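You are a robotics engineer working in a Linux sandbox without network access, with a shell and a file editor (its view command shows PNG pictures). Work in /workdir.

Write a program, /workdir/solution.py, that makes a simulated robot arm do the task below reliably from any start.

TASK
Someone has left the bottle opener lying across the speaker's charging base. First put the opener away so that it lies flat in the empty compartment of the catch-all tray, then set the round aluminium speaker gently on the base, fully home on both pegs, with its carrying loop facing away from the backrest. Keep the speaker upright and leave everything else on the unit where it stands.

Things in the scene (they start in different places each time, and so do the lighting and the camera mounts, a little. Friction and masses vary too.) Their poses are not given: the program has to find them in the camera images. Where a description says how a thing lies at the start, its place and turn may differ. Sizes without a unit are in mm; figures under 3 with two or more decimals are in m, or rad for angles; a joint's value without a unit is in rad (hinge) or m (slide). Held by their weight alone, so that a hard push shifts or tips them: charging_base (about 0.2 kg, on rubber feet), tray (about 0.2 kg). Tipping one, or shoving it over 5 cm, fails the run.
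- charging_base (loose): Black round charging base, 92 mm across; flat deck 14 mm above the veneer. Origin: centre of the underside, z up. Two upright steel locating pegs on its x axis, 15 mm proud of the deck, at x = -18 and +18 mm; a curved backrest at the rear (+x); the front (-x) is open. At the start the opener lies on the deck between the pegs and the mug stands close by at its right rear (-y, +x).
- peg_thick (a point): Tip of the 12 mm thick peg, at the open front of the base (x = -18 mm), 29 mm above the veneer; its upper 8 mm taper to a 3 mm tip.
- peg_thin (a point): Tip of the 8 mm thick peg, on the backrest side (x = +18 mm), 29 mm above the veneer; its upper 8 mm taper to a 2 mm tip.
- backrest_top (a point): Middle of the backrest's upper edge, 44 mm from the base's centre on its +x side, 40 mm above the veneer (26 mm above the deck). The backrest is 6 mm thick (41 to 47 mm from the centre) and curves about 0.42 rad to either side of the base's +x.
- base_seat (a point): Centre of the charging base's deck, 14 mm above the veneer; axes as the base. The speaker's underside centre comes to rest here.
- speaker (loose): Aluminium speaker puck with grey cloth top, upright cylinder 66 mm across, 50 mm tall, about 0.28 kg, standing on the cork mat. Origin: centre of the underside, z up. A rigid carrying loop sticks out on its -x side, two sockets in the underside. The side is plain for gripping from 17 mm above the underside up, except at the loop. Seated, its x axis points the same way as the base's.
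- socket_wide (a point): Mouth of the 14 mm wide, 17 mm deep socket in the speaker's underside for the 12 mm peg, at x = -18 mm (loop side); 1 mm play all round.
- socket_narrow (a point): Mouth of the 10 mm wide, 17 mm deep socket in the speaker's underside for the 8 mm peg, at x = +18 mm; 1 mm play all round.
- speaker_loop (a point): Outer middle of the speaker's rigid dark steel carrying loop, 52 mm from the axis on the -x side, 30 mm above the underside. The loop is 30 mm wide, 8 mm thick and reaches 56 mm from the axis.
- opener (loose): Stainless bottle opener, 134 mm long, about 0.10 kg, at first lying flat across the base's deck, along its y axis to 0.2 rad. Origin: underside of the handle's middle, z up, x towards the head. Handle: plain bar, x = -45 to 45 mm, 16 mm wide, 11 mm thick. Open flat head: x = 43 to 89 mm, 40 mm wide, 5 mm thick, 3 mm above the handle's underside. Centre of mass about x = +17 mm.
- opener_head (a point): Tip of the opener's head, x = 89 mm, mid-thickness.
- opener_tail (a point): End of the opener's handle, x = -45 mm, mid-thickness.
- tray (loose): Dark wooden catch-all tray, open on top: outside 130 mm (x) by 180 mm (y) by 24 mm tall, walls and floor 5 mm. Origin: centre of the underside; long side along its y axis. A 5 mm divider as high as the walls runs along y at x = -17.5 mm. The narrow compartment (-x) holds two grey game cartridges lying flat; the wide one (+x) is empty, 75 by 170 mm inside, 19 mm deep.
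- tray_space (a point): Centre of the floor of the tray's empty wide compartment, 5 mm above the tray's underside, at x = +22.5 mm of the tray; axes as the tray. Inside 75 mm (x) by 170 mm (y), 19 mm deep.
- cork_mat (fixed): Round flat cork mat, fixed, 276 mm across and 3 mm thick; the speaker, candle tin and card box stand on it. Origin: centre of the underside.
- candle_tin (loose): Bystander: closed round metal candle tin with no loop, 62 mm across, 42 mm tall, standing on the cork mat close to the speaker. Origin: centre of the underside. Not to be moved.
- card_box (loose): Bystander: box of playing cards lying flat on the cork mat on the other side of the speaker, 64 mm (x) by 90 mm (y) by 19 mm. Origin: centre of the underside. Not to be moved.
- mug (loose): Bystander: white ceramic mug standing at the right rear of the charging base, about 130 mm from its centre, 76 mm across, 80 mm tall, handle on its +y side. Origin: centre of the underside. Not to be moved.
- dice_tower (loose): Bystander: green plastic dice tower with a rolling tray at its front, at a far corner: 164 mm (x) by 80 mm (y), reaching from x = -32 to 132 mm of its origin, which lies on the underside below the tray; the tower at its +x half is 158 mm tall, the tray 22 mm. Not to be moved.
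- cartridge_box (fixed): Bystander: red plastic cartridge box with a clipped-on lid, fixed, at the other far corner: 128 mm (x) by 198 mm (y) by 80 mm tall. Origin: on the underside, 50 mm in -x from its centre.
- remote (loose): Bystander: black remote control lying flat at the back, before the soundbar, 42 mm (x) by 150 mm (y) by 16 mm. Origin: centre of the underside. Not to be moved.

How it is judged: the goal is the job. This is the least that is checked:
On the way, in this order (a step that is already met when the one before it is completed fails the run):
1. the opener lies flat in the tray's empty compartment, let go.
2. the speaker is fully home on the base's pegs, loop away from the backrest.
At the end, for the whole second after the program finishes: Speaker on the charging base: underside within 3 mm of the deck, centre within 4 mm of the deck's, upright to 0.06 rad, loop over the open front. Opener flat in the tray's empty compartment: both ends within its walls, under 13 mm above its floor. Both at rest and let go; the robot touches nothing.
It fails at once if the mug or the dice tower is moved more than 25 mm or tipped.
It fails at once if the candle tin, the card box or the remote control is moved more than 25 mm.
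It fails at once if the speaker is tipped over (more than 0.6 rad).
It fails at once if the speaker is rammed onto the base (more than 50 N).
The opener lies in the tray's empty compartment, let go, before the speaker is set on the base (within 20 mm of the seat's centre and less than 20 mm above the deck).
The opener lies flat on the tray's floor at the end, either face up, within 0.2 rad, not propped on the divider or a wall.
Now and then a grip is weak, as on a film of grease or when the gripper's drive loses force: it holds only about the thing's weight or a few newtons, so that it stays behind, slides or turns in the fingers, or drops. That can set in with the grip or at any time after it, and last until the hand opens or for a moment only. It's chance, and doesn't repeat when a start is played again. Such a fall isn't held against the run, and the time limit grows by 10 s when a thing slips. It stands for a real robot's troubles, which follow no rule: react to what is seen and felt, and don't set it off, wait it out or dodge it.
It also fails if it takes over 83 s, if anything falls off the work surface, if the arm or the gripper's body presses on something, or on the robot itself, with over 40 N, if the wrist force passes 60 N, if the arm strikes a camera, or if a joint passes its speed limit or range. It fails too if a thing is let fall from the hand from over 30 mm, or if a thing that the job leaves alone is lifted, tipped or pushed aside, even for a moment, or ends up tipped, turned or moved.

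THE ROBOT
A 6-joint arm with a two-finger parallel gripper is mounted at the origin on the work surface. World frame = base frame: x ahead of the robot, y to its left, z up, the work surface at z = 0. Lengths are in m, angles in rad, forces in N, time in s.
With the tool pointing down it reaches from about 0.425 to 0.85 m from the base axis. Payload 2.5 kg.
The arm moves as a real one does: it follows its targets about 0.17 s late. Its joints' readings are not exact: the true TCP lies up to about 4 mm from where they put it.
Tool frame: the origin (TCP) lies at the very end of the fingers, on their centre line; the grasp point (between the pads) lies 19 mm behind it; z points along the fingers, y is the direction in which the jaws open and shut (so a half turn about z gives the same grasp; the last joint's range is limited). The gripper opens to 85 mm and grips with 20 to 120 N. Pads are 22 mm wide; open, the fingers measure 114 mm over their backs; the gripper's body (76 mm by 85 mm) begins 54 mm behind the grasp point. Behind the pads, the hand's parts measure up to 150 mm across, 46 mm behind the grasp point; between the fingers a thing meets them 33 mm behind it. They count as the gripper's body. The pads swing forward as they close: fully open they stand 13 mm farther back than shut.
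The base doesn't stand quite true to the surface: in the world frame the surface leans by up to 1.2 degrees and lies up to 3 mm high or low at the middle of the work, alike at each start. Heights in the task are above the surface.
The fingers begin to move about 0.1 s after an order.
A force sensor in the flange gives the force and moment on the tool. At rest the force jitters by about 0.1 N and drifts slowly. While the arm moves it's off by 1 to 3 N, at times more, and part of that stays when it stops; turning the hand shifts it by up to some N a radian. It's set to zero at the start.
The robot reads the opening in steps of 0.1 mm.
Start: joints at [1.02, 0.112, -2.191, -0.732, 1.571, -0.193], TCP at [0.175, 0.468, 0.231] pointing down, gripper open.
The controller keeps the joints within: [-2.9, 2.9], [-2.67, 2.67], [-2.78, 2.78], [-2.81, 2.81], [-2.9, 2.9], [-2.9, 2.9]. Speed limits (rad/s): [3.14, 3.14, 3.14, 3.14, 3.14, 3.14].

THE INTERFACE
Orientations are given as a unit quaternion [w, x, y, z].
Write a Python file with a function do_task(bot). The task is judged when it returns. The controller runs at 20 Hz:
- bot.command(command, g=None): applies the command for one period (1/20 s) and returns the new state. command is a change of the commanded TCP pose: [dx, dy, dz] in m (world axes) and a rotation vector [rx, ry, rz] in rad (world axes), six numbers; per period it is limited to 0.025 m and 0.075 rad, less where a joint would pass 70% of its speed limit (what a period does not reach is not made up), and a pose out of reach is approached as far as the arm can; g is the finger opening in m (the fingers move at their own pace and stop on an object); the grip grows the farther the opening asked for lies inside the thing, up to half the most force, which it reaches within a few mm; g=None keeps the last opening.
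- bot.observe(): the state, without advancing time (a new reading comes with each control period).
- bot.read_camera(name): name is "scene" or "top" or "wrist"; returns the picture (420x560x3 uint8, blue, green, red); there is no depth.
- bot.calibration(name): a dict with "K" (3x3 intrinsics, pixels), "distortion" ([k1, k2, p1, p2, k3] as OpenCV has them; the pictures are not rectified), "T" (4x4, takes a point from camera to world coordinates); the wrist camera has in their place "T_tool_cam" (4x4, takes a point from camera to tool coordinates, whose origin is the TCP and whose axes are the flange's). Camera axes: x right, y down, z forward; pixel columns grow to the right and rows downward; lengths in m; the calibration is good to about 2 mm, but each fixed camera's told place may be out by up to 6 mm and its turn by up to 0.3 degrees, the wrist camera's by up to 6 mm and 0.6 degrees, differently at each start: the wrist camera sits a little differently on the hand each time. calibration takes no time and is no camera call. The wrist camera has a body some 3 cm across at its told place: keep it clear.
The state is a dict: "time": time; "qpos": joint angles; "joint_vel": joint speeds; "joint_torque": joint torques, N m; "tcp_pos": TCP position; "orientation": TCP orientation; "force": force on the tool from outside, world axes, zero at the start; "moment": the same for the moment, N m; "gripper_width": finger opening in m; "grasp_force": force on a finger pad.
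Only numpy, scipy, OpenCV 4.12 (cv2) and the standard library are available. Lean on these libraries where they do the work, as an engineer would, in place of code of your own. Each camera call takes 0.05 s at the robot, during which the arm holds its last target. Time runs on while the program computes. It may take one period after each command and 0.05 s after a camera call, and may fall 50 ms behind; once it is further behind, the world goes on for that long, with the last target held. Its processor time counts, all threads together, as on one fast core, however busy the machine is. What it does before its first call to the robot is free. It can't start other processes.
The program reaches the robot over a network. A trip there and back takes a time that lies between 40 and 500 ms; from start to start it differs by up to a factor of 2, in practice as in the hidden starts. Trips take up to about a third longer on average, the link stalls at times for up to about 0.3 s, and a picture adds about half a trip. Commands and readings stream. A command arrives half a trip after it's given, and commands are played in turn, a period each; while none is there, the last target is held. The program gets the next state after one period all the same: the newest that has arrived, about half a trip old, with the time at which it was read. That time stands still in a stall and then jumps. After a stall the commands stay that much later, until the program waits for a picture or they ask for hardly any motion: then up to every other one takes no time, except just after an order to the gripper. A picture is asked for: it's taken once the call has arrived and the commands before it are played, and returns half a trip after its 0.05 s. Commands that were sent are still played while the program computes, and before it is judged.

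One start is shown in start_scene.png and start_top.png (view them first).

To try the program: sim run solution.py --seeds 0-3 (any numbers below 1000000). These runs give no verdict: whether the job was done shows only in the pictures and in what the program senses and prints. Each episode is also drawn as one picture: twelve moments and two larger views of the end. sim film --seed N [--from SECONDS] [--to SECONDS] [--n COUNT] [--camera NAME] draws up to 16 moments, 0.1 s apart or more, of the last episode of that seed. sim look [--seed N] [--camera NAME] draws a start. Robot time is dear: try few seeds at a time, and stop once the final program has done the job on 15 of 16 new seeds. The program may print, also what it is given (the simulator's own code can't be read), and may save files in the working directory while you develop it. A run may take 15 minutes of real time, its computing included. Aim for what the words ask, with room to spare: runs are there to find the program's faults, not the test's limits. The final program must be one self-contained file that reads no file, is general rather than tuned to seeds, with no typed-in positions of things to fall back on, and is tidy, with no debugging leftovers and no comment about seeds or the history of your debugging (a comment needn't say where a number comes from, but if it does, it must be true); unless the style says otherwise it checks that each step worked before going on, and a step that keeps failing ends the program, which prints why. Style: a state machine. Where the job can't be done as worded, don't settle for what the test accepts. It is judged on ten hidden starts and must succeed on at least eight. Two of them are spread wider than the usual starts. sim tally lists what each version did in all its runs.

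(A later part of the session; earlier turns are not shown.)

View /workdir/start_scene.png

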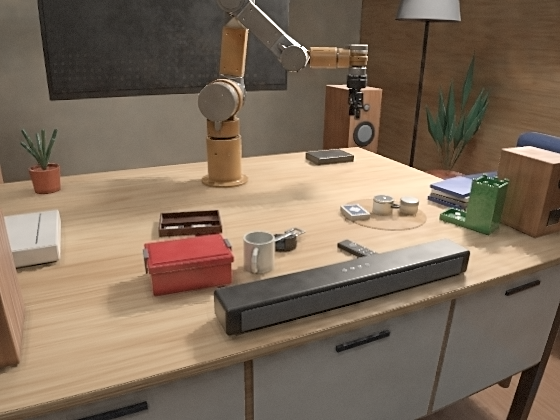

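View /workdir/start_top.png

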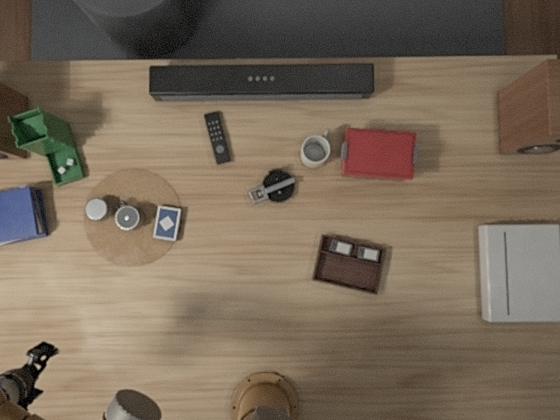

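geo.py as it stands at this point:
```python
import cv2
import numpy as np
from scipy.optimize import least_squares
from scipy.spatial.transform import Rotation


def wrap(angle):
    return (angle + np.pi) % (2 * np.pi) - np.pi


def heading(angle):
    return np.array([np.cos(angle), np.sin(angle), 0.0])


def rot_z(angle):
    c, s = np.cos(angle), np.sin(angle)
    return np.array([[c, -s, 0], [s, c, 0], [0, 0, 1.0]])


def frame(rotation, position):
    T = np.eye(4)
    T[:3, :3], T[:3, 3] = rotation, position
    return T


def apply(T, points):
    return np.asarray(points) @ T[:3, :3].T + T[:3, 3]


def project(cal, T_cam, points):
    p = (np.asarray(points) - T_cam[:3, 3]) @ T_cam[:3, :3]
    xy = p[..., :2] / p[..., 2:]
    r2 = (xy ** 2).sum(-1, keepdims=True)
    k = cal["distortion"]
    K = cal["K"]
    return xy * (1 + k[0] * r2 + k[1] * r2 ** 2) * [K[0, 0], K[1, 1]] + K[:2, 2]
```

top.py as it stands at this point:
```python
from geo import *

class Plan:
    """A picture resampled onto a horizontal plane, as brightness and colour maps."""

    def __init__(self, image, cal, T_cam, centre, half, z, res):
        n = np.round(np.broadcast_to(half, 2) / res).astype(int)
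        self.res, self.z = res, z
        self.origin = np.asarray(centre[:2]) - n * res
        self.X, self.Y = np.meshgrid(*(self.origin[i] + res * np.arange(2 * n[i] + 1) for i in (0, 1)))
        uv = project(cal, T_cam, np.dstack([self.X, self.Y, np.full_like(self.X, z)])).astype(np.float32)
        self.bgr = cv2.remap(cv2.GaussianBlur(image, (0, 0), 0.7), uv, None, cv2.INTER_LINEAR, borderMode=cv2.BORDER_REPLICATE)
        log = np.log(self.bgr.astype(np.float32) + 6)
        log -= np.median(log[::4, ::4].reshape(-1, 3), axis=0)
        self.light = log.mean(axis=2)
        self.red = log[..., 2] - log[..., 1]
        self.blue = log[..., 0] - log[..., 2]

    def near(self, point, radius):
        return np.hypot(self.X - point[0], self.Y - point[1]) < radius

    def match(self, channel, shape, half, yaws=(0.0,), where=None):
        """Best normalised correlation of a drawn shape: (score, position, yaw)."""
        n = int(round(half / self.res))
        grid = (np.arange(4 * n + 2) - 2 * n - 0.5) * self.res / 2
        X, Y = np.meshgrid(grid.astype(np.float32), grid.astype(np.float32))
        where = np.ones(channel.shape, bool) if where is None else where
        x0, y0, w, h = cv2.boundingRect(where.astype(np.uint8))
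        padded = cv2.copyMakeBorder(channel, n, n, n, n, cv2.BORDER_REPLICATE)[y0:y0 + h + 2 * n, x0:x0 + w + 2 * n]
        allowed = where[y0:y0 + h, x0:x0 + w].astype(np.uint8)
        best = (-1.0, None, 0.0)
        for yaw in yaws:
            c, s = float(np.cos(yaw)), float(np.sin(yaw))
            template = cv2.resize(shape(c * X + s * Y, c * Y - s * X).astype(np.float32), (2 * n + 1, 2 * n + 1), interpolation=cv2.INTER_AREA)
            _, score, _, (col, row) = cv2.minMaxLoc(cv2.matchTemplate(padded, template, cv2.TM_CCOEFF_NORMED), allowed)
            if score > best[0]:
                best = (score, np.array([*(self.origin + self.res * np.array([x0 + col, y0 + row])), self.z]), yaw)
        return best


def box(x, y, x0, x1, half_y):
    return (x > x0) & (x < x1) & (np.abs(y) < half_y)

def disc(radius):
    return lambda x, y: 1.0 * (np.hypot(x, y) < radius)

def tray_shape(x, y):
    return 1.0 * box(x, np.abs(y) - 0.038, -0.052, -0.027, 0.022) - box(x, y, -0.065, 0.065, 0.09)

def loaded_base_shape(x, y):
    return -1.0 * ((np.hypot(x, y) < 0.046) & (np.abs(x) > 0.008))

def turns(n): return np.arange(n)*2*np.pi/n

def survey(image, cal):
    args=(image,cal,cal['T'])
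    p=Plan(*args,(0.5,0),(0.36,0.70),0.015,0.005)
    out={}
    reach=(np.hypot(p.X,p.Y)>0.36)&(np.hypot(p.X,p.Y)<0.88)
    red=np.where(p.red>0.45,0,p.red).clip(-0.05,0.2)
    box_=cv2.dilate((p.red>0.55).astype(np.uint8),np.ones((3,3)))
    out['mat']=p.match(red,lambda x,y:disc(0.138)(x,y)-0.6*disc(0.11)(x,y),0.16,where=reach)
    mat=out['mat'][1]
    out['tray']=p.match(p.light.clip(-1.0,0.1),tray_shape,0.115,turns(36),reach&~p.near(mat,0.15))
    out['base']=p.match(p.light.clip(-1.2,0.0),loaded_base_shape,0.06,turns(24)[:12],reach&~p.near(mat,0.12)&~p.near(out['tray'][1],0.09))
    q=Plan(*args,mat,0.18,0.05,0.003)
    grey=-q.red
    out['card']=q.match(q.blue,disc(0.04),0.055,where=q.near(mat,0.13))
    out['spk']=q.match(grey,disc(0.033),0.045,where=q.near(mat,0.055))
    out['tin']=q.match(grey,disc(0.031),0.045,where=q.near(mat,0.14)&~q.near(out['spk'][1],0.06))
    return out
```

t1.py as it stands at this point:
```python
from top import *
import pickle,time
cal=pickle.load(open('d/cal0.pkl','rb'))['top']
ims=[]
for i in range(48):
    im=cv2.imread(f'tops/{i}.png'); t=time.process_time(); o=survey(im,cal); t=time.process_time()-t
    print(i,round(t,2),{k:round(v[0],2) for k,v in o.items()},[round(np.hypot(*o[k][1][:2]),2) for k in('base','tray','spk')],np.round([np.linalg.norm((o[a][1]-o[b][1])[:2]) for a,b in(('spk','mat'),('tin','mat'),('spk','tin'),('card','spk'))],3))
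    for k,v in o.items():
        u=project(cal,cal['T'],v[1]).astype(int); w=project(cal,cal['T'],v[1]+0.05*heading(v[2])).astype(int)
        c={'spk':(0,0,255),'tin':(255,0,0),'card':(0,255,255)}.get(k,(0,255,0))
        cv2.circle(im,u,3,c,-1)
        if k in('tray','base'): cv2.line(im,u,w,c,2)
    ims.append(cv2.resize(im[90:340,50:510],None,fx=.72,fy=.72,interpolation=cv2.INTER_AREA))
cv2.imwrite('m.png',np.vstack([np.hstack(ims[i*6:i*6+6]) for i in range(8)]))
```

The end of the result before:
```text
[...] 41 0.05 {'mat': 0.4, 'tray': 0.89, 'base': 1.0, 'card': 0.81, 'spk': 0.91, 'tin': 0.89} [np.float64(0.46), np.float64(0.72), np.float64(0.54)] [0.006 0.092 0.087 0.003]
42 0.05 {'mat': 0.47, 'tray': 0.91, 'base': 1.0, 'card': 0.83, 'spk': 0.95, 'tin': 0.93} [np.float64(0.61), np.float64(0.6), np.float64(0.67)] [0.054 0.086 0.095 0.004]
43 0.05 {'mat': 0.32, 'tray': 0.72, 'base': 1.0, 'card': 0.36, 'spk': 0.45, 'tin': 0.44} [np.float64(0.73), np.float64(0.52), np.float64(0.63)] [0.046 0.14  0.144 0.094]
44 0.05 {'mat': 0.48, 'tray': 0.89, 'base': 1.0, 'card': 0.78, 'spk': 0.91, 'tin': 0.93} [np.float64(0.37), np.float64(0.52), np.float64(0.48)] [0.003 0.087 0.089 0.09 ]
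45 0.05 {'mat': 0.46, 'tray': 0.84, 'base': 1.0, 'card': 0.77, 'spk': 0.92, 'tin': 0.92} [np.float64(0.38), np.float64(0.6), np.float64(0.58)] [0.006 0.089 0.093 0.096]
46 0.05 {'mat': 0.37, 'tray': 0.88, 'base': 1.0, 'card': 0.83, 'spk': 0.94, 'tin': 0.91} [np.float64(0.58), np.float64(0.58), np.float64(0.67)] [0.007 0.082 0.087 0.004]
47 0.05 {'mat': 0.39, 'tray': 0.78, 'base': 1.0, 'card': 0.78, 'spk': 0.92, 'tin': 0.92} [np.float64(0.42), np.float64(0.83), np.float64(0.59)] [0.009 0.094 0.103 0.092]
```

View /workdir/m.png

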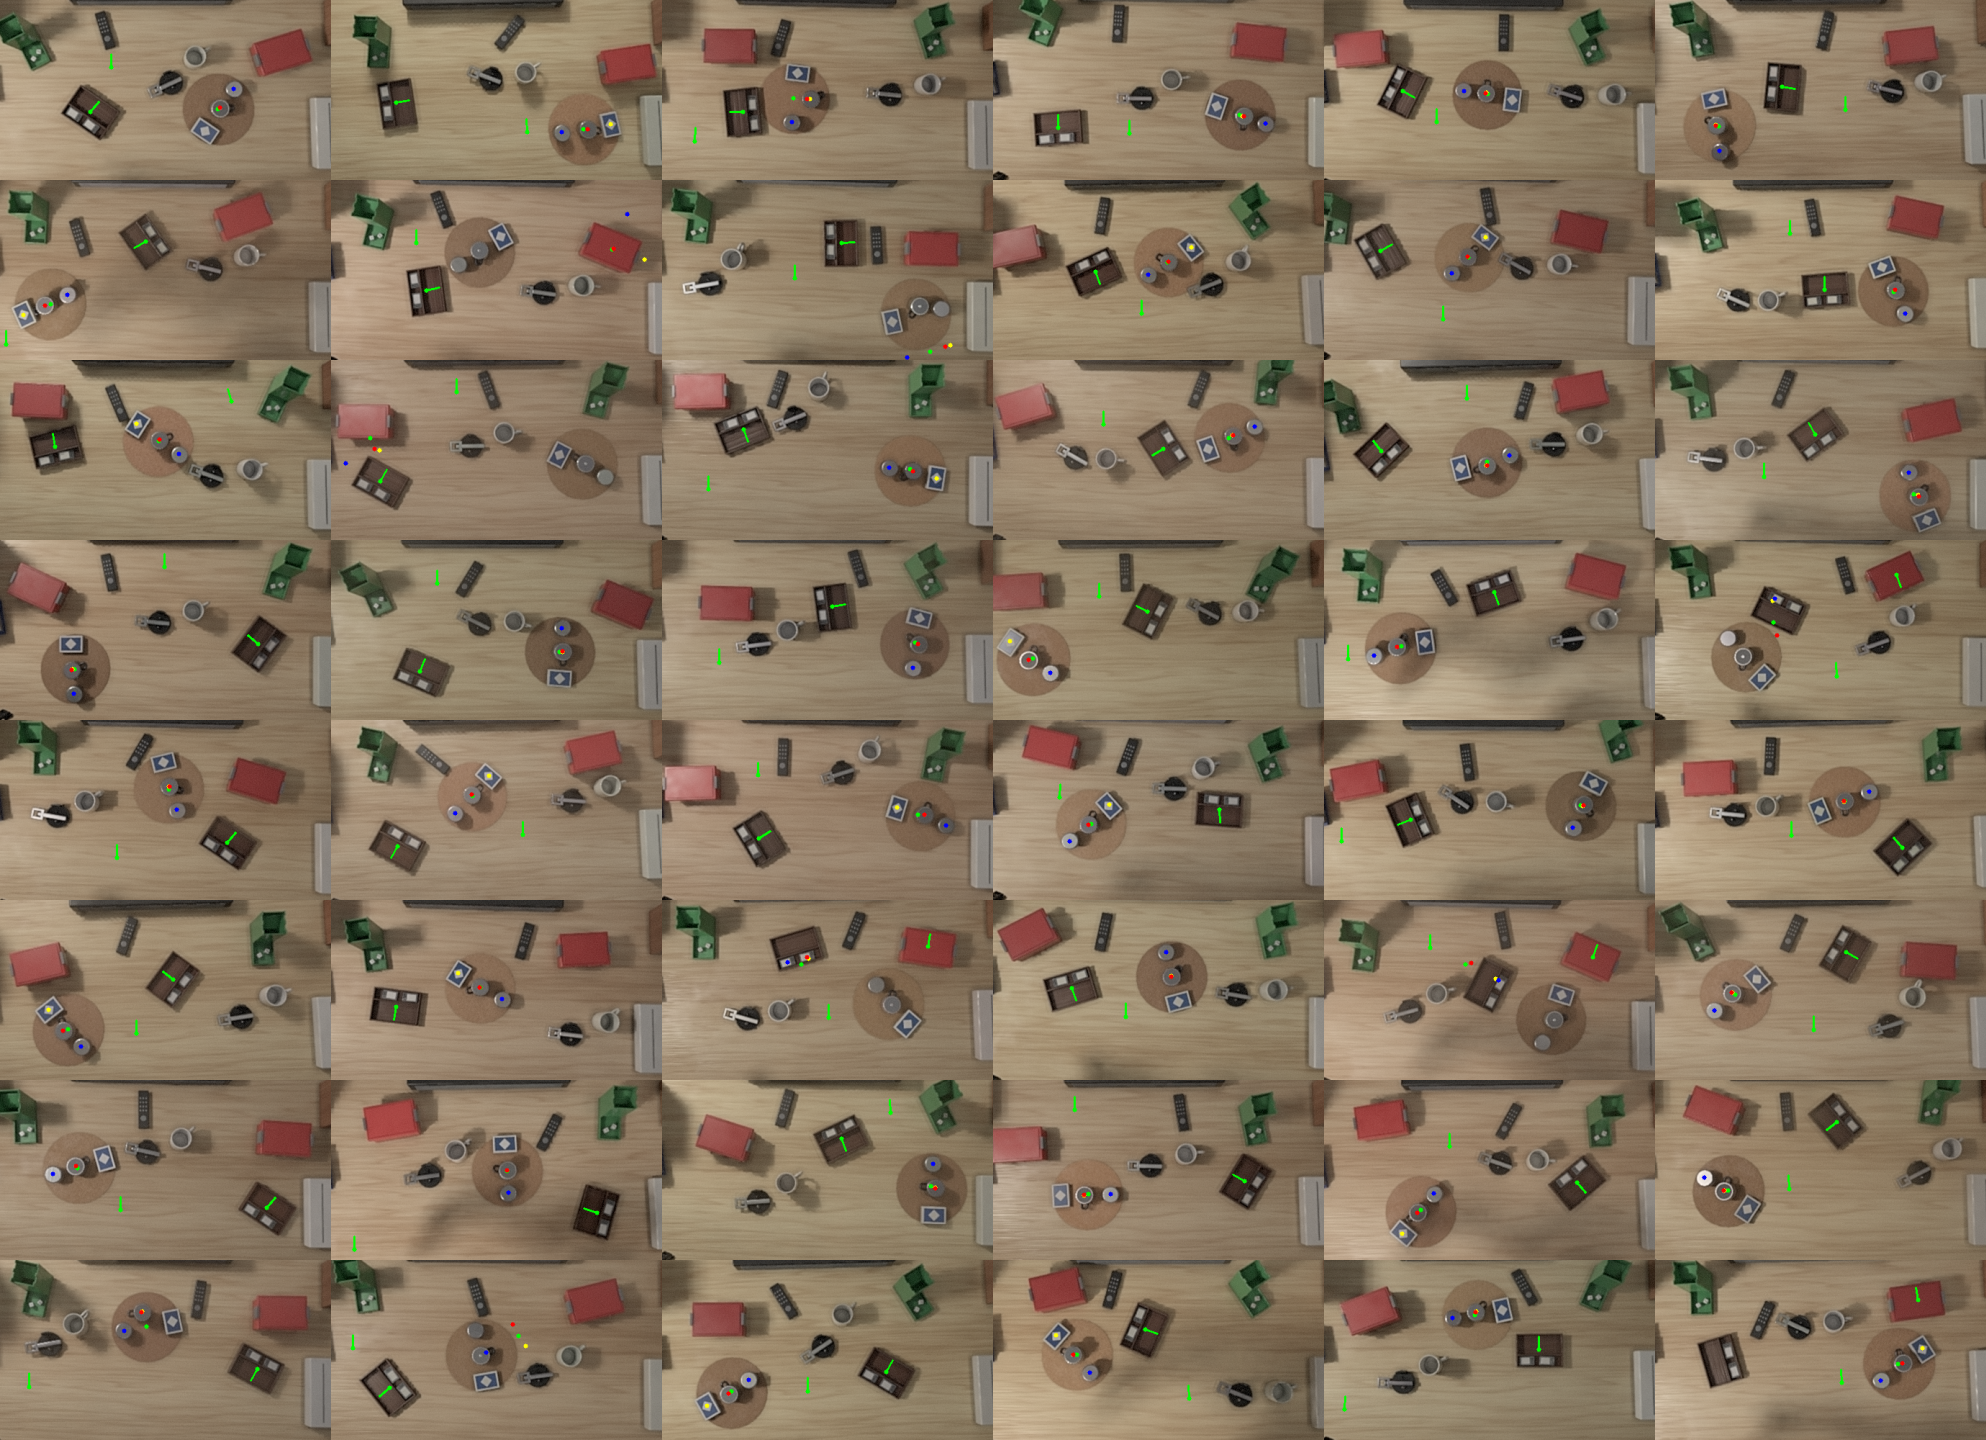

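```bash
cd /workdir; python3 - <<'E'
s=open('top.py').read()
s=s.replace("yaws=(0.0,), where=None):","floor, yaws=(0.0,), where=None):")
s=s.replace("""        best = (-1.0, None, 0.0)
""","""        size = (2 * n + 1, 2 * n + 1)
        variance = (cv2.blur(padded ** 2, size) - cv2.blur(padded, size) ** 2)[n:-n, n:-n]
        spread = np.sqrt(variance.clip(0) + floor ** 2) * size[0]
        best = (-1.0, None, 0.0)
""")
s=s.replace("""(2 * n + 1, 2 * n + 1), interpolation=cv2.INTER_AREA)
""","""size, interpolation=cv2.INTER_AREA)
            template -= template.mean()
            template /= np.linalg.norm(template)
""")
s=s.replace("cv2.matchTemplate(padded, template, cv2.TM_CCOEFF_NORMED)","cv2.matchTemplate(padded, template, cv2.TM_CCORR) / spread")
s=s[:s.index("def survey")]+'''
def survey(image, cal):
    args=(image,cal,cal['T'])
    p=Plan(*args,(0.5,0),(0.40,0.75),0.015,0.005)
    out={}
    reach=(np.hypot(p.X,p.Y)>0.36)&(np.hypot(p.X,p.Y)<0.88)&(p.X>0.15)
    vivid=cv2.morphologyEx((np.abs(p.red)>0.3)&(p.light>-0.75)|(p.red>0.6)|(p.red<-0.3),cv2.MORPH_OPEN,np.ones((5,5))) if 0 else None
    redbox=cv2.morphologyEx((p.red>0.36).astype(np.uint8),cv2.MORPH_OPEN,np.ones((15,15)))
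    redbox=cv2.dilate(redbox,np.ones((5,5)))>0
    reach&=~redbox
    out['tray']=p.match(np.where(redbox,0,p.light.clip(-1.0,0.1)),tray_shape,0.115,0.1,turns(36),reach)
    tray=out['tray'][1]
    cork=np.where(redbox|(p.light<-0.75),0,p.red.clip(0,0.13))
    out['mat']=p.match(cork,lambda x,y:disc(0.138)(x,y)-0.5*disc(0.045)(x,y),0.16,0.03,where=reach&~p.near(tray,0.15))
    mat=out['mat'][1]
    out['base']=p.match(np.where(redbox,0,p.light.clip(-1.2,0.0)),loaded_base_shape,0.06,0.1,turns(24)[:12],reach&~p.near(mat,0.12)&~p.near(tray,0.09))
    q=Plan(*args,mat,0.18,0.05,0.003)
    grey=-q.red.clip(-0.1,0.2)
    a=q.match(grey,disc(0.032),0.045,0.03,where=q.near(mat,0.13))
    b=q.match(grey,disc(0.032),0.045,0.03,where=q.near(mat,0.13)&~q.near(a[1],0.06))
    out['spk'],out['tin']=sorted((a,b),key=lambda v:np.linalg.norm(v[1]-mat))
    out['card']=q.match(grey,disc(0.04),0.055,0.03,where=q.near(mat,0.13)&~q.near(a[1],0.06)&~q.near(b[1],0.06))
    return out
'''
open('top.py','w').write(s)
E
sed -i 's/\[round(np.hypot(\*o\[k\]\[1\]\[:2\]),2)/[round(float(np.hypot(*o[k][1][:2])),2)/' t1.py; python3 t1.py
```

View /workdir/m.png

```text
0 0.04 {'tray': 0.78, 'mat': 0.53, 'base': 0.91, 'spk': 0.86, 'tin': 0.85, 'card': 0.65} [0.56, 0.5, 0.52] [0.003 0.087 0.088 0.103]
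1 0.04 {'tray': 0.84, 'mat': 0.61, 'base': 0.87, 'spk': 0.85, 'tin': 0.87, 'card': 0.59} [0.57, 0.58, 0.54] [0.006 0.09  0.096 0.086]
2 0.04 {'tray': 0.75, 'mat': 0.43, 'base': 0.89, 'spk': 0.78, 'tin': 0.72, 'card': 0.51} [0.58, 0.52, 0.49] [0.063 0.087 0.111 0.105]
3 0.04 {'tray': 0.73, 'mat': 0.58, 'base': 0.91, 'spk': 0.87, 'tin': 0.76, 'card': 0.67} [0.5, 0.51, 0.56] [0.003 0.085 0.084 0.109]
4 0.04 {'tray': 0.75, 'mat': 0.6, 'base': 0.9, 'spk': 0.88, 'tin': 0.79, 'card': 0.7} [0.62, 0.59, 0.51] [0.004 0.088 0.084 0.102]
5 0.04 {'tray': 0.82, 'mat': 0.47, 'base': 0.92, 'spk': 0.84, 'tin': 0.82, 'card': 0.63} [0.61, 0.55, 0.52] [0.007 0.088 0.094 0.103]
6 0.04 {'tray': 0.78, 'mat': 0.33, 'base': 0.88, 'spk': 0.72, 'tin': 0.85, 'card': 0.53} [0.57, 0.64, 0.56] [0.009 0.08  0.09  0.084]
7 0.04 {'tray': 0.82, 'mat': 0.37, 'base': 0.89, 'spk': 0.87, 'tin': 0.86, 'card': 0.7} [0.5, 0.5, 0.6] [0.004 0.096 0.095 0.097]
8 0.04 {'tray': 0.83, 'mat': 0.45, 'base': 0.82, 'spk': 0.82, 'tin': 0.78, 'card': 0.63} [0.62, 0.64, 0.55] [0.033 0.087 0.081 0.119]
9 0.04 {'tray': 0.85, 'mat': 0.63, 'base': 0.89, 'spk': 0.88, 'tin': 0.82, 'card': 0.66} [0.53, 0.56, 0.56] [0.003 0.087 0.089 0.1  ]
10 0.04 {'tray': 0.76, 'mat': 0.49, 'base': 0.88, 'spk': 0.84, 'tin': 0.78, 'card': 0.68} [0.56, 0.7, 0.58] [0.    0.087 0.087 0.098]
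11 0.04 {'tray': 0.82, 'mat': 0.55, 'base': 0.87, 'spk': 0.88, 'tin': 0.85, 'card': 0.64} [0.49, 0.45, 0.55] [0.004 0.089 0.093 0.103]
12 0.04 {'tray': 0.69, 'mat': 0.67, 'base': 0.91, 'spk': 0.88, 'tin': 0.82, 'card': 0.58} [0.48, 0.65, 0.56] [0.004 0.091 0.09  0.102]
13 0.04 {'tray': 0.81, 'mat': 0.45, 'base': 0.86, 'spk': 0.35, 'tin': 0.4, 'card': 0.35} [0.55, 0.57, 0.66] [0.109 0.124 0.206 0.066]
14 0.04 {'tray': 0.56, 'mat': 0.58, 'base': 0.85, 'spk': 0.88, 'tin': 0.87, 'card': 0.66} [0.65, 0.66, 0.57] [0.006 0.087 0.088 0.09 ]
15 0.04 {'tray': 0.85, 'mat': 0.54, 'base': 0.85, 'spk': 0.86, 'tin': 0.78, 'card': 0.66} [0.57, 0.53, 0.66] [0.007 0.093 0.087 0.106]
16 0.04 {'tray': 0.68, 'mat': 0.6, 'base': 0.9, 'spk': 0.89, 'tin': 0.87, 'card': 0.69} [0.62, 0.64, 0.47] [0.015 0.087 0.093 0.102]
17 0.04 {'tray': 0.78, 'mat': 0.59, 'base': 0.79, 'spk': 0.82, 'tin': 0.82, 'card': 0.57} [0.6, 0.59, 0.54] [0.    0.096 0.096 0.091]
18 0.04 {'tray': 0.88, 'mat': 0.48, 'base': 0.9, 'spk': 0.86, 'tin': 0.84, 'card': 0.67} [0.56, 0.62, 0.48] [0.007 0.081 0.087 0.099]
19 0.04 {'tray': 0.81, 'mat': 0.56, 'base': 0.89, 'spk': 0.87, 'tin': 0.82, 'card': 0.68} [0.55, 0.44, 0.53] [0.004 0.09  0.087 0.1  ]
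20 0.04 {'tray': 0.79, 'mat': 0.56, 'base': 0.88, 'spk': 0.86, 'tin': 0.79, 'card': 0.69} [0.52, 0.62, 0.61] [0.006 0.095 0.089 0.099]
21 0.04 {'tray': 0.79, 'mat': 0.61, 'base': 0.88, 'spk': 0.81, 'tin': 0.86, 'card': 0.68} [0.64, 0.6, 0.6] [0.004 0.093 0.094 0.098]
22 0.04 {'tray': 0.86, 'mat': 0.57, 'base': 0.87, 'spk': 0.85, 'tin': 0.78, 'card': 0.71} [0.61, 0.67, 0.55] [0.003 0.093 0.09  0.107]
23 0.04 {'tray': 0.83, 'mat': 0.43, 'base': 0.91, 'spk': 0.84, 'tin': 0.77, 'card': 0.66} [0.55, 0.61, 0.49] [0.003 0.092 0.089 0.104]
24 0.04 {'tray': 0.83, 'mat': 0.51, 'base': 0.83, 'spk': 0.86, 'tin': 0.83, 'card': 0.66} [0.62, 0.49, 0.61] [0.006 0.085 0.091 0.096]
25 0.04 {'tray': 0.84, 'mat': 0.55, 'base': 0.84, 'spk': 0.86, 'tin': 0.8, 'card': 0.68} [0.66, 0.51, 0.58] [0.003 0.091 0.093 0.096]
26 0.04 {'tray': 0.81, 'mat': 0.44, 'base': 0.9, 'spk': 0.4, 'tin': 0.33, 'card': 0.31} [0.68, 0.47, 0.73] [0.103 0.105 0.2   0.128]
27 0.04 {'tray': 0.85, 'mat': 0.53, 'base': 0.89, 'spk': 0.86, 'tin': 0.8, 'card': 0.7} [0.62, 0.6, 0.52] [0.003 0.093 0.091 0.104]
28 0.04 {'tray': 0.8, 'mat': 0.44, 'base': 0.82, 'spk': 0.8, 'tin': 0.84, 'card': 0.63} [0.56, 0.55, 0.67] [0.    0.094 0.094 0.09 ]
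29 0.04 {'tray': 0.86, 'mat': 0.61, 'base': 0.87, 'spk': 0.88, 'tin': 0.83, 'card': 0.69} [0.58, 0.52, 0.57] [0.007 0.092 0.099 0.103]
30 0.04 {'tray': 0.81, 'mat': 0.51, 'base': 0.9, 'spk': 0.85, 'tin': 0.84, 'card': 0.7} [0.54, 0.57, 0.5] [0.007 0.083 0.089 0.096]
31 0.04 {'tray': 0.78, 'mat': 0.44, 'base': 0.89, 'spk': 0.86, 'tin': 0.83, 'card': 0.67} [0.48, 0.57, 0.54] [0.003 0.093 0.095 0.096]
32 0.04 {'tray': 0.78, 'mat': 0.45, 'base': 0.86, 'spk': 0.74, 'tin': 0.8, 'card': 0.51} [0.49, 0.69, 0.55] [0.006 0.088 0.092 0.093]
33 0.04 {'tray': 0.79, 'mat': 0.64, 'base': 0.88, 'spk': 0.87, 'tin': 0.82, 'card': 0.67} [0.61, 0.6, 0.58] [0.006 0.087 0.092 0.099]
34 0.04 {'tray': 0.8, 'mat': 0.36, 'base': 0.83, 'spk': 0.83, 'tin': 0.83, 'card': 0.7} [0.51, 0.55, 0.5] [0.004 0.094 0.093 0.098]
35 0.04 {'tray': 0.82, 'mat': 0.55, 'base': 0.87, 'spk': 0.83, 'tin': 0.81, 'card': 0.69} [0.5, 0.69, 0.59] [0.007 0.089 0.091 0.106]
36 0.04 {'tray': 0.83, 'mat': 0.47, 'base': 0.89, 'spk': 0.84, 'tin': 0.84, 'card': 0.71} [0.6, 0.58, 0.61] [0.003 0.089 0.086 0.109]
37 0.04 {'tray': 0.84, 'mat': 0.57, 'base': 0.86, 'spk': 0.82, 'tin': 0.88, 'card': 0.6} [0.55, 0.56, 0.53] [0.003 0.081 0.084 0.099]
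38 0.04 {'tray': 0.81, 'mat': 0.59, 'base': 0.88, 'spk': 0.86, 'tin': 0.85, 'card': 0.65} [0.46, 0.65, 0.64] [0.007 0.084 0.09  0.102]
39 0.04 {'tray': 0.85, 'mat': 0.58, 'base': 0.9, 'spk': 0.87, 'tin': 0.88, 'card': 0.64} [0.54, 0.61, 0.49] [0.006 0.09  0.096 0.09 ]
40 0.04 {'tray': 0.86, 'mat': 0.54, 'base': 0.87, 'spk': 0.84, 'tin': 0.86, 'card': 0.62} [0.56, 0.61, 0.43] [0.008 0.083 0.091 0.095]
41 0.04 {'tray': 0.85, 'mat': 0.54, 'base': 0.88, 'spk': 0.82, 'tin': 0.8, 'card': 0.67} [0.67, 0.72, 0.54] [0.006 0.092 0.087 0.109]
42 0.04 {'tray': 0.87, 'mat': 0.54, 'base': 0.79, 'spk': 0.87, 'tin': 0.86, 'card': 0.68} [0.68, 0.6, 0.67] [0.054 0.086 0.095 0.122]
43 0.04 {'tray': 0.69, 'mat': 0.44, 'base': 0.85, 'spk': 0.83, 'tin': 0.84, 'card': 0.62} [0.48, 0.52, 0.5] [0.007 0.092 0.098 0.097]
44 0.04 {'tray': 0.86, 'mat': 0.53, 'base': 0.88, 'spk': 0.85, 'tin': 0.88, 'card': 0.64} [0.54, 0.52, 0.48] [0.004 0.082 0.087 0.093]
45 0.04 {'tray': 0.82, 'mat': 0.5, 'base': 0.91, 'spk': 0.79, 'tin': 0.81, 'card': 0.62} [0.51, 0.6, 0.58] [0.006 0.089 0.093 0.096]
46 0.04 {'tray': 0.85, 'mat': 0.51, 'base': 0.86, 'spk': 0.83, 'tin': 0.79, 'card': 0.63} [0.49, 0.58, 0.67] [0.006 0.085 0.087 0.102]
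47 0.04 {'tray': 0.69, 'mat': 0.53, 'base': 0.89, 'spk': 0.82, 'tin': 0.83, 'card': 0.63} [0.62, 0.59, 0.59] [0.003 0.1   0.103 0.092]
```

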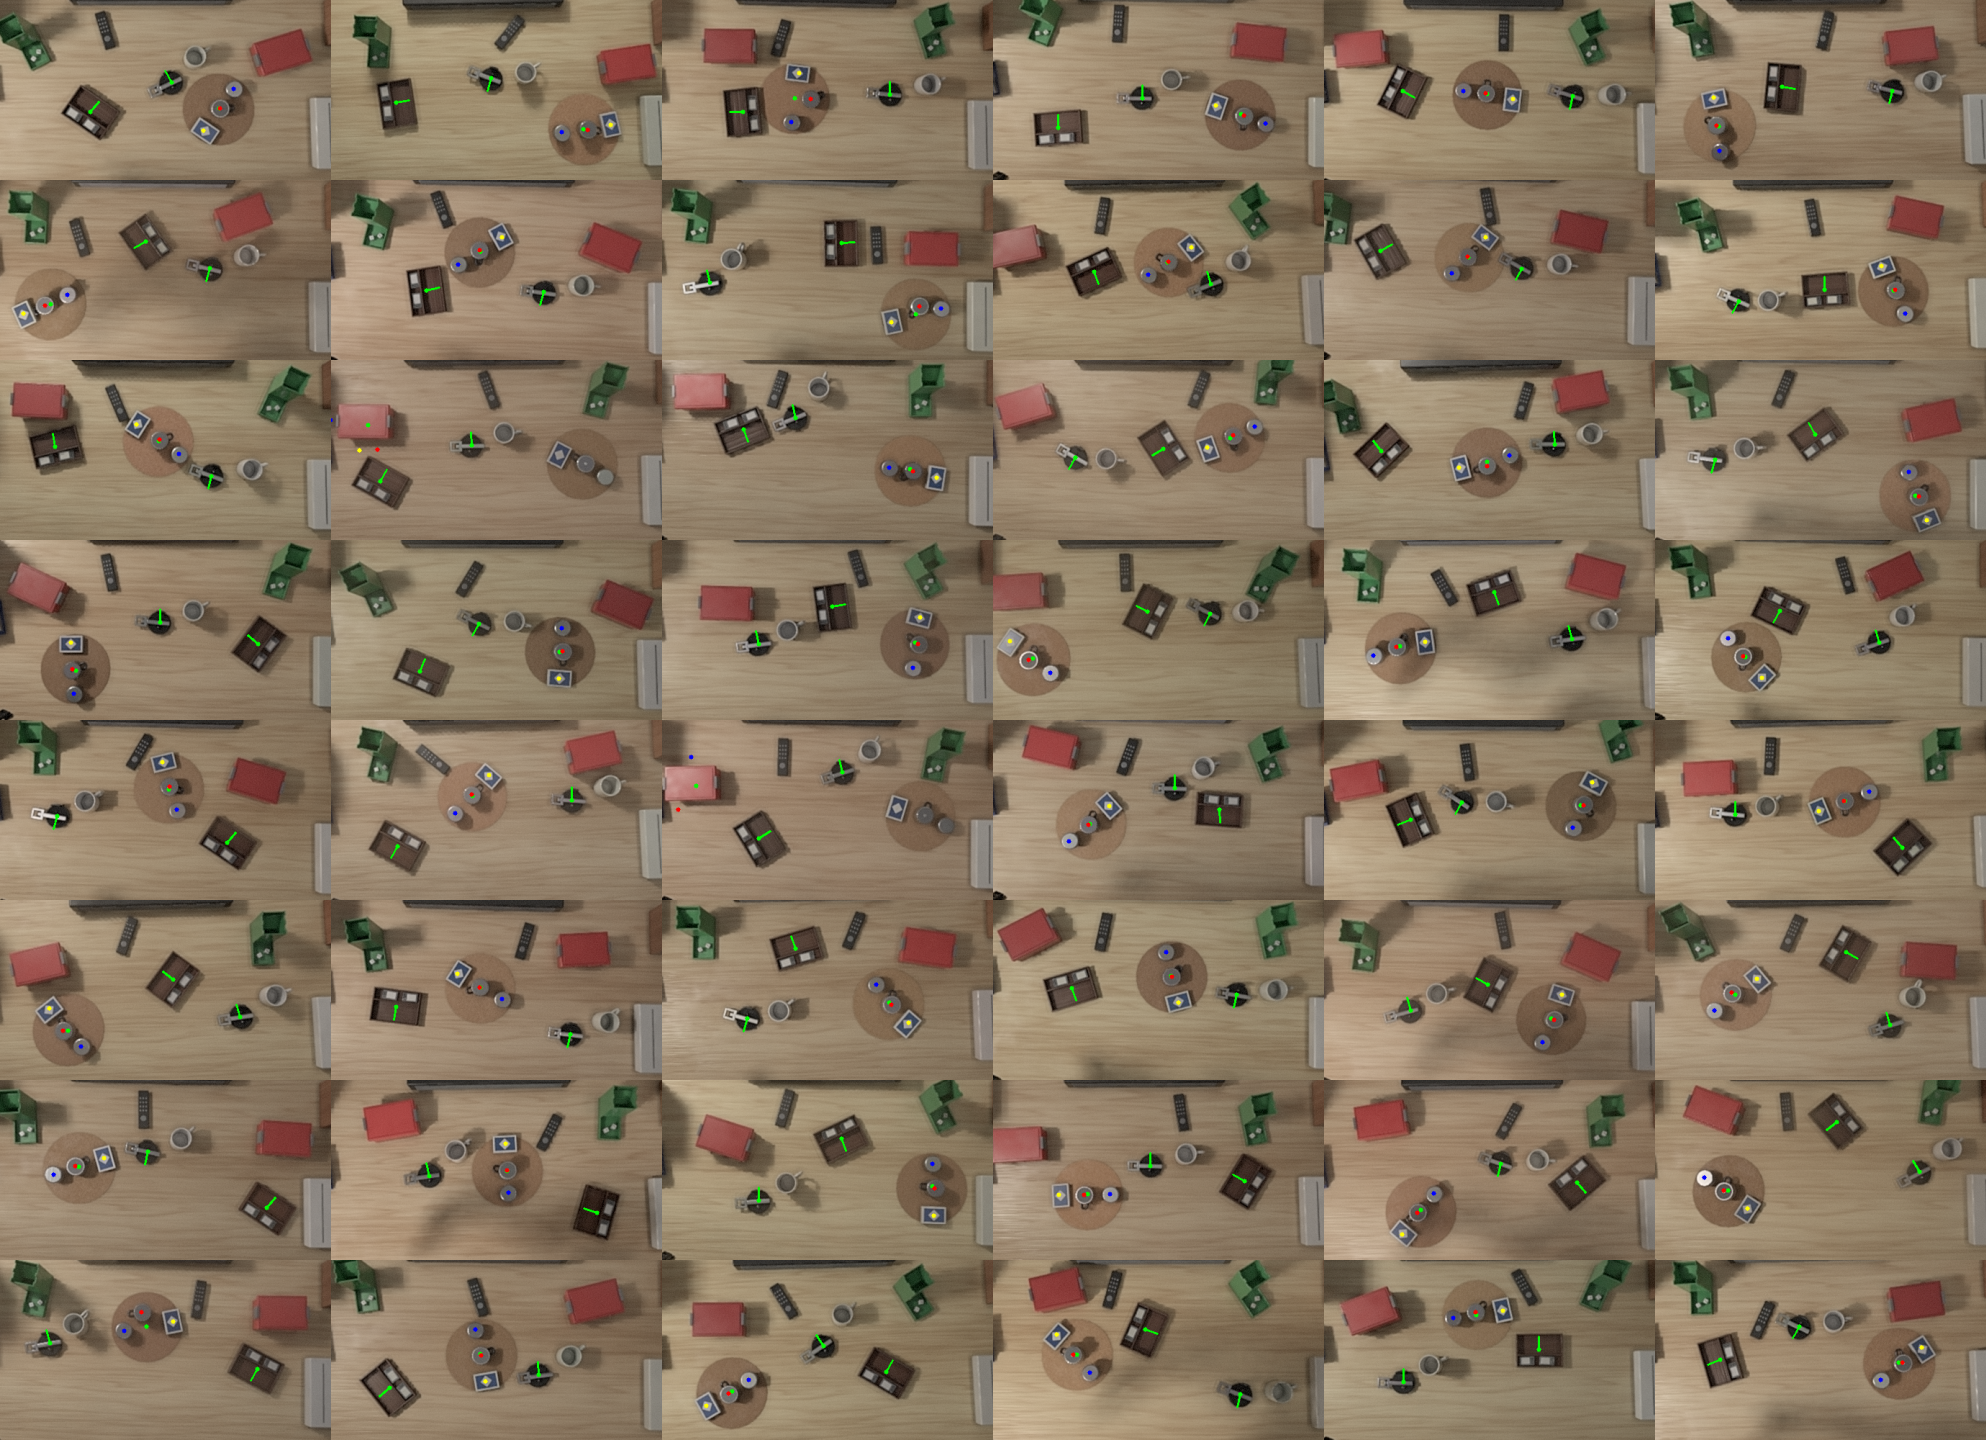

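```bash
cd /workdir; cat > arm.py <<'E'
from geo import *
DT=0.05
def tool_down(yaw): return rot_z(yaw)@np.diag([1.,-1,-1])
def tool_pose(s):
    return frame(Rotation.from_quat(s['orientation'],scalar_first=True).as_matrix(),s['tcp_pos'])
class Arm:
    def __init__(s,bot):
        s.bot=bot; s.state=bot.observe(); s.pos=np.array([0.175,0.468,0.231]); s.yaw=1.213; s.log=[]
    def step(s,pos=None,yaw=None,g=None):
        pos=s.pos if pos is None else pos; yaw=s.yaw if yaw is None else yaw
        s.state=s.bot.command([*(pos-s.pos),0,0,yaw-s.yaw],g); s.pos=np.array(pos); s.yaw=yaw
        s.log.append((s.pos,s.yaw,s.state))
    def move(s,pos,yaw=None,v=0.35,g=None):
        yaw=s.yaw if yaw is None else yaw
        pol=lambda p,y:np.array([np.hypot(p[0],p[1]),np.arctan2(p[1],p[0]),p[2],y])
        a,b=pol(s.pos,s.yaw),pol(pos,yaw); d=b-a
        L=np.linalg.norm([d[0],d[1]*max(a[0],b[0]),d[2]])
        T=max(L/v,abs(d[3])/1.4,abs(d[3]-d[1])/2.0,0.05); ramp=min(0.35,T*2)
        n=int(np.ceil(T/DT)); k=max(1,int(ramp/DT))
        u=np.cumsum(np.convolve(np.ones(n),np.hanning(k+2)[1:-1])); u/=u[-1]
        for x in u:
            q=a+x*d; s.step(np.array([q[0]*np.cos(q[1]),q[0]*np.sin(q[1]),q[2]]),q[3],g)
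    def wait(s,t,g=None):
        for _ in range(int(round(t/DT))): s.step(g=g)
E
cat > p1.py <<'E'
import sys; sys.path.insert(0,'/workdir')
from top import *
from arm import *
import pickle,os,glob
def do_task(bot):
    np.set_printoptions(precision=4,suppress=True)
    cal={n:bot.calibration(n) for n in('scene','top','wrist')}
    A=Arm(bot); top=bot.read_camera('top'); o=survey(top,cal['top']); V=[]
    def snap(tag):
        A.wait(0.4); im=bot.read_camera('wrist'); s=bot.observe(); V.append((tag,im,s,A.pos,A.yaw))
        T=tool_pose(s); print(tag,round(s['time'],2),(s['tcp_pos']-A.pos)*1000,Rotation.from_matrix(T[:3,:3]@tool_down(A.yaw).T).as_rotvec()*1000,s['force'],s['qpos'][5])
    snap('start')
    for name in('base','tray','spk'):
        p=o[name][1]; th=np.arctan2(p[1],p[0])
        for dy,z,back in((0,0.19,0.0),(-1.4,0.12,0.02),(1.4,0.12,0.02)):
            if dy==0: A.move([*A.pos[:2],0.19])
            yaw=th+dy; q=p-back*heading(yaw); q[2]=z
            A.move(q,yaw); snap(name)
    n=len(glob.glob('/workdir/d/v*.pkl'))
    pickle.dump((cal,top,o,V,A.log),open(f'/workdir/d/v{n}.pkl','wb'))
E
sim run p1.py --seeds 0; sim run p1.py --seeds 8|tail -n +2;  sim run p1.py --seeds 25 | tail -n +2; ls d
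```

```text
seed 0: ran (24.97 s)
  peaks (forces smoothed over 0.04 s; joint_speed as a share of its limit): {'wrist_N': 2.1, 'joint_speed': 0.46}
  printed:
    start 0.69 [-2.1514 -3.1886 -3.9233] [-9.9235  6.1085  0.1731] [-0.249  -0.3443  0.0137] -0.192522593180996
    base 4.04 [0.0521 1.097  0.2603] [-0.0428  0.0578  1.4701] [ 7.3436 -8.3186 -0.0076] -0.171170235373476
    base 5.85 [ 0.3367 -0.0191  0.5389] [-0.1345 -0.2112  0.3907] [  0.0761 -18.8815  -0.3514] 1.2625640661818187
    base 8.7 [0.0335 0.6181 0.1958] [ 0.1062  0.3293 -0.5602] [-0.8174  0.5833 -0.2453] -1.6063446827043368
    tray 11.16 [ 0.315  -0.1766  0.1465] [-0.1786  0.5134 -0.2515] [ 5.2819 -3.7123 -0.9917] -0.19151729521756755
    tray 13.02 [0.369  0.4041 0.6863] [ 0.3191 -0.7505  0.4893] [  5.9606 -16.4637   0.1591] 1.2470083292033756
    tray 15.85 [0.0548 0.5606 0.3572] [ 0.0541 -0.1219 -0.5365] [-6.5424 -0.0882 -0.3043] -1.6302250457212712
    spk 18.93 [0.2369 0.91   0.2342] [0.0254 0.1247 1.7383] [  7.7424 -12.7483  -0.5222] -0.18501359903199383
    spk 20.78 [ 0.2155 -0.0048  0.5148] [-0.1979 -0.2124  0.1959] [ -3.4254 -18.8887  -0.0225] 1.2521261058654776
    spk 23.63 [0.4296 0.7638 0.352 ] [-0.0839 -0.0208 -2.7597] [ 2.8222 -1.3384 -0.4092] -1.6197222540610494
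seed 0 drawn, picture: /workdir/pics/film_2_0.png
1 run
  peaks (forces smoothed over 0.04 s; joint_speed as a share of its limit): {'wrist_N': 1.8, 'joint_speed': 0.46}
  printed:
    start 0.72 [-2.1188 -3.1898 -3.903 ] [-9.8972  6.0714  0.0503] [ 0.2664  0.2728 -0.0661] -0.19244964155813
    base 2.8 [-0.5815  0.853   0.3369] [ 0.0252 -0.0872  1.437 ] [-2.194   2.6827  0.1626] -0.15984388151365395
    base 4.61 [0.5974 0.2312 0.6082] [ 0.1284 -0.1761  0.8992] [-0.2526 12.4147  0.3004] 1.2709236139980948
    base 7.46 [-0.1533  0.5026  0.2382] [-0.1413  0.2918 -0.4991] [ 6.2269 -1.0063  0.1348] -1.5926544293552973
    tray 10.45 [0.0473 1.0476 0.1889] [-0.0048  0.2503  1.6575] [-2.3863  9.627  -0.0271] -0.15017305826200045
    tray 12.26 [ 0.4397 -0.6795  0.8058] [-0.0407 -0.0011  4.8345] [ 6.6558 13.8986  0.9328] 1.2744436618519965
    tray 15.11 [0.2122 0.5627 0.4087] [-0.1503 -0.2089 -0.5121] [ 0.1334  0.6814 -0.4293] -1.580356688694251
    spk 17.97 [0.3558 0.6061 0.2106] [0.267  0.2717 1.2447] [ 0.9748 12.973  -0.4134] -0.1697527442340003
    spk 19.8 [ 0.064  -0.1024  0.8009] [-0.8068 -0.4997  0.2236] [ 9.893  11.8143  0.0135] 1.2641723996702092
    spk 22.62 [0.7183 0.7949 0.3663] [-0.1681 -0.0059 -5.4433] [-2.244   3.9251  0.164 ] -1.5982559964210434
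seed 8 drawn, picture: /workdir/pics/film_3_8.png
1 run
  peaks (forces smoothed over 0.04 s; joint_speed as a share of its limit): {'wrist_N': 2.09, 'joint_speed': 0.46}
  printed:
    start 0.72 [-2.1539 -3.1991 -3.9473] [-9.9795  6.1408  0.1654] [-0.0735 -0.023  -0.1732] -0.19252087315803135
    base 5.18 [0.4102 1.1166 0.1875] [0.0812 0.175  1.3605] [-0.9816  1.5337  0.683 ] -0.1514180432351628
    base 7.0 [ 0.1047 -0.0307  0.522 ] [-0.1067 -0.0798  0.3036] [0.1809 1.4656 1.366 ] 1.2785014853977668
    base 9.88 [0.4133 0.7376 0.3535] [-0.0431  0.0379 -4.374 ] [-0.4711  0.3509  0.4554] -1.578211266651393
    tray 13.7 [ 0.4996 -0.0259  0.2676] [-0.1212  0.1575 -0.6771] [-0.7473  0.8762  1.0296] -0.1901298108009173
    tray 15.55 [0.3631 0.4911 0.7311] [ 0.5452 -0.7479  0.5603] [-0.1611  1.3612  1.1293] 1.2476441514433947
    tray 18.4 [0.0178 0.5128 0.356 ] [ 0.0839 -0.1118 -0.539 ] [-0.2844  0.0104  0.7406] -1.6291802727357647
    spk 21.23 [-0.1591  0.754   0.1787] [-0.0057  0.2509  1.2968] [-0.8239  1.2718  1.5656] -0.1716194092726649
    spk 23.06 [0.3339 0.0843 0.507 ] [-0.0287 -0.1709  0.2246] [0.1501 1.866  0.7655] 1.2627453051386872
    spk 25.92 [0.002  0.5461 0.2327] [ 0.0131  0.2646 -0.3493] [-0.6137  0.2527  1.0184] -1.606671077177688
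seed 25 drawn, picture: /workdir/pics/film_4_25.png
1 run
cal0.pkl
p0_scene.png
p0_shut.png
p0_top.png
p0_wrist.png
v0.pkl
v1.pkl
v2.pkl
```

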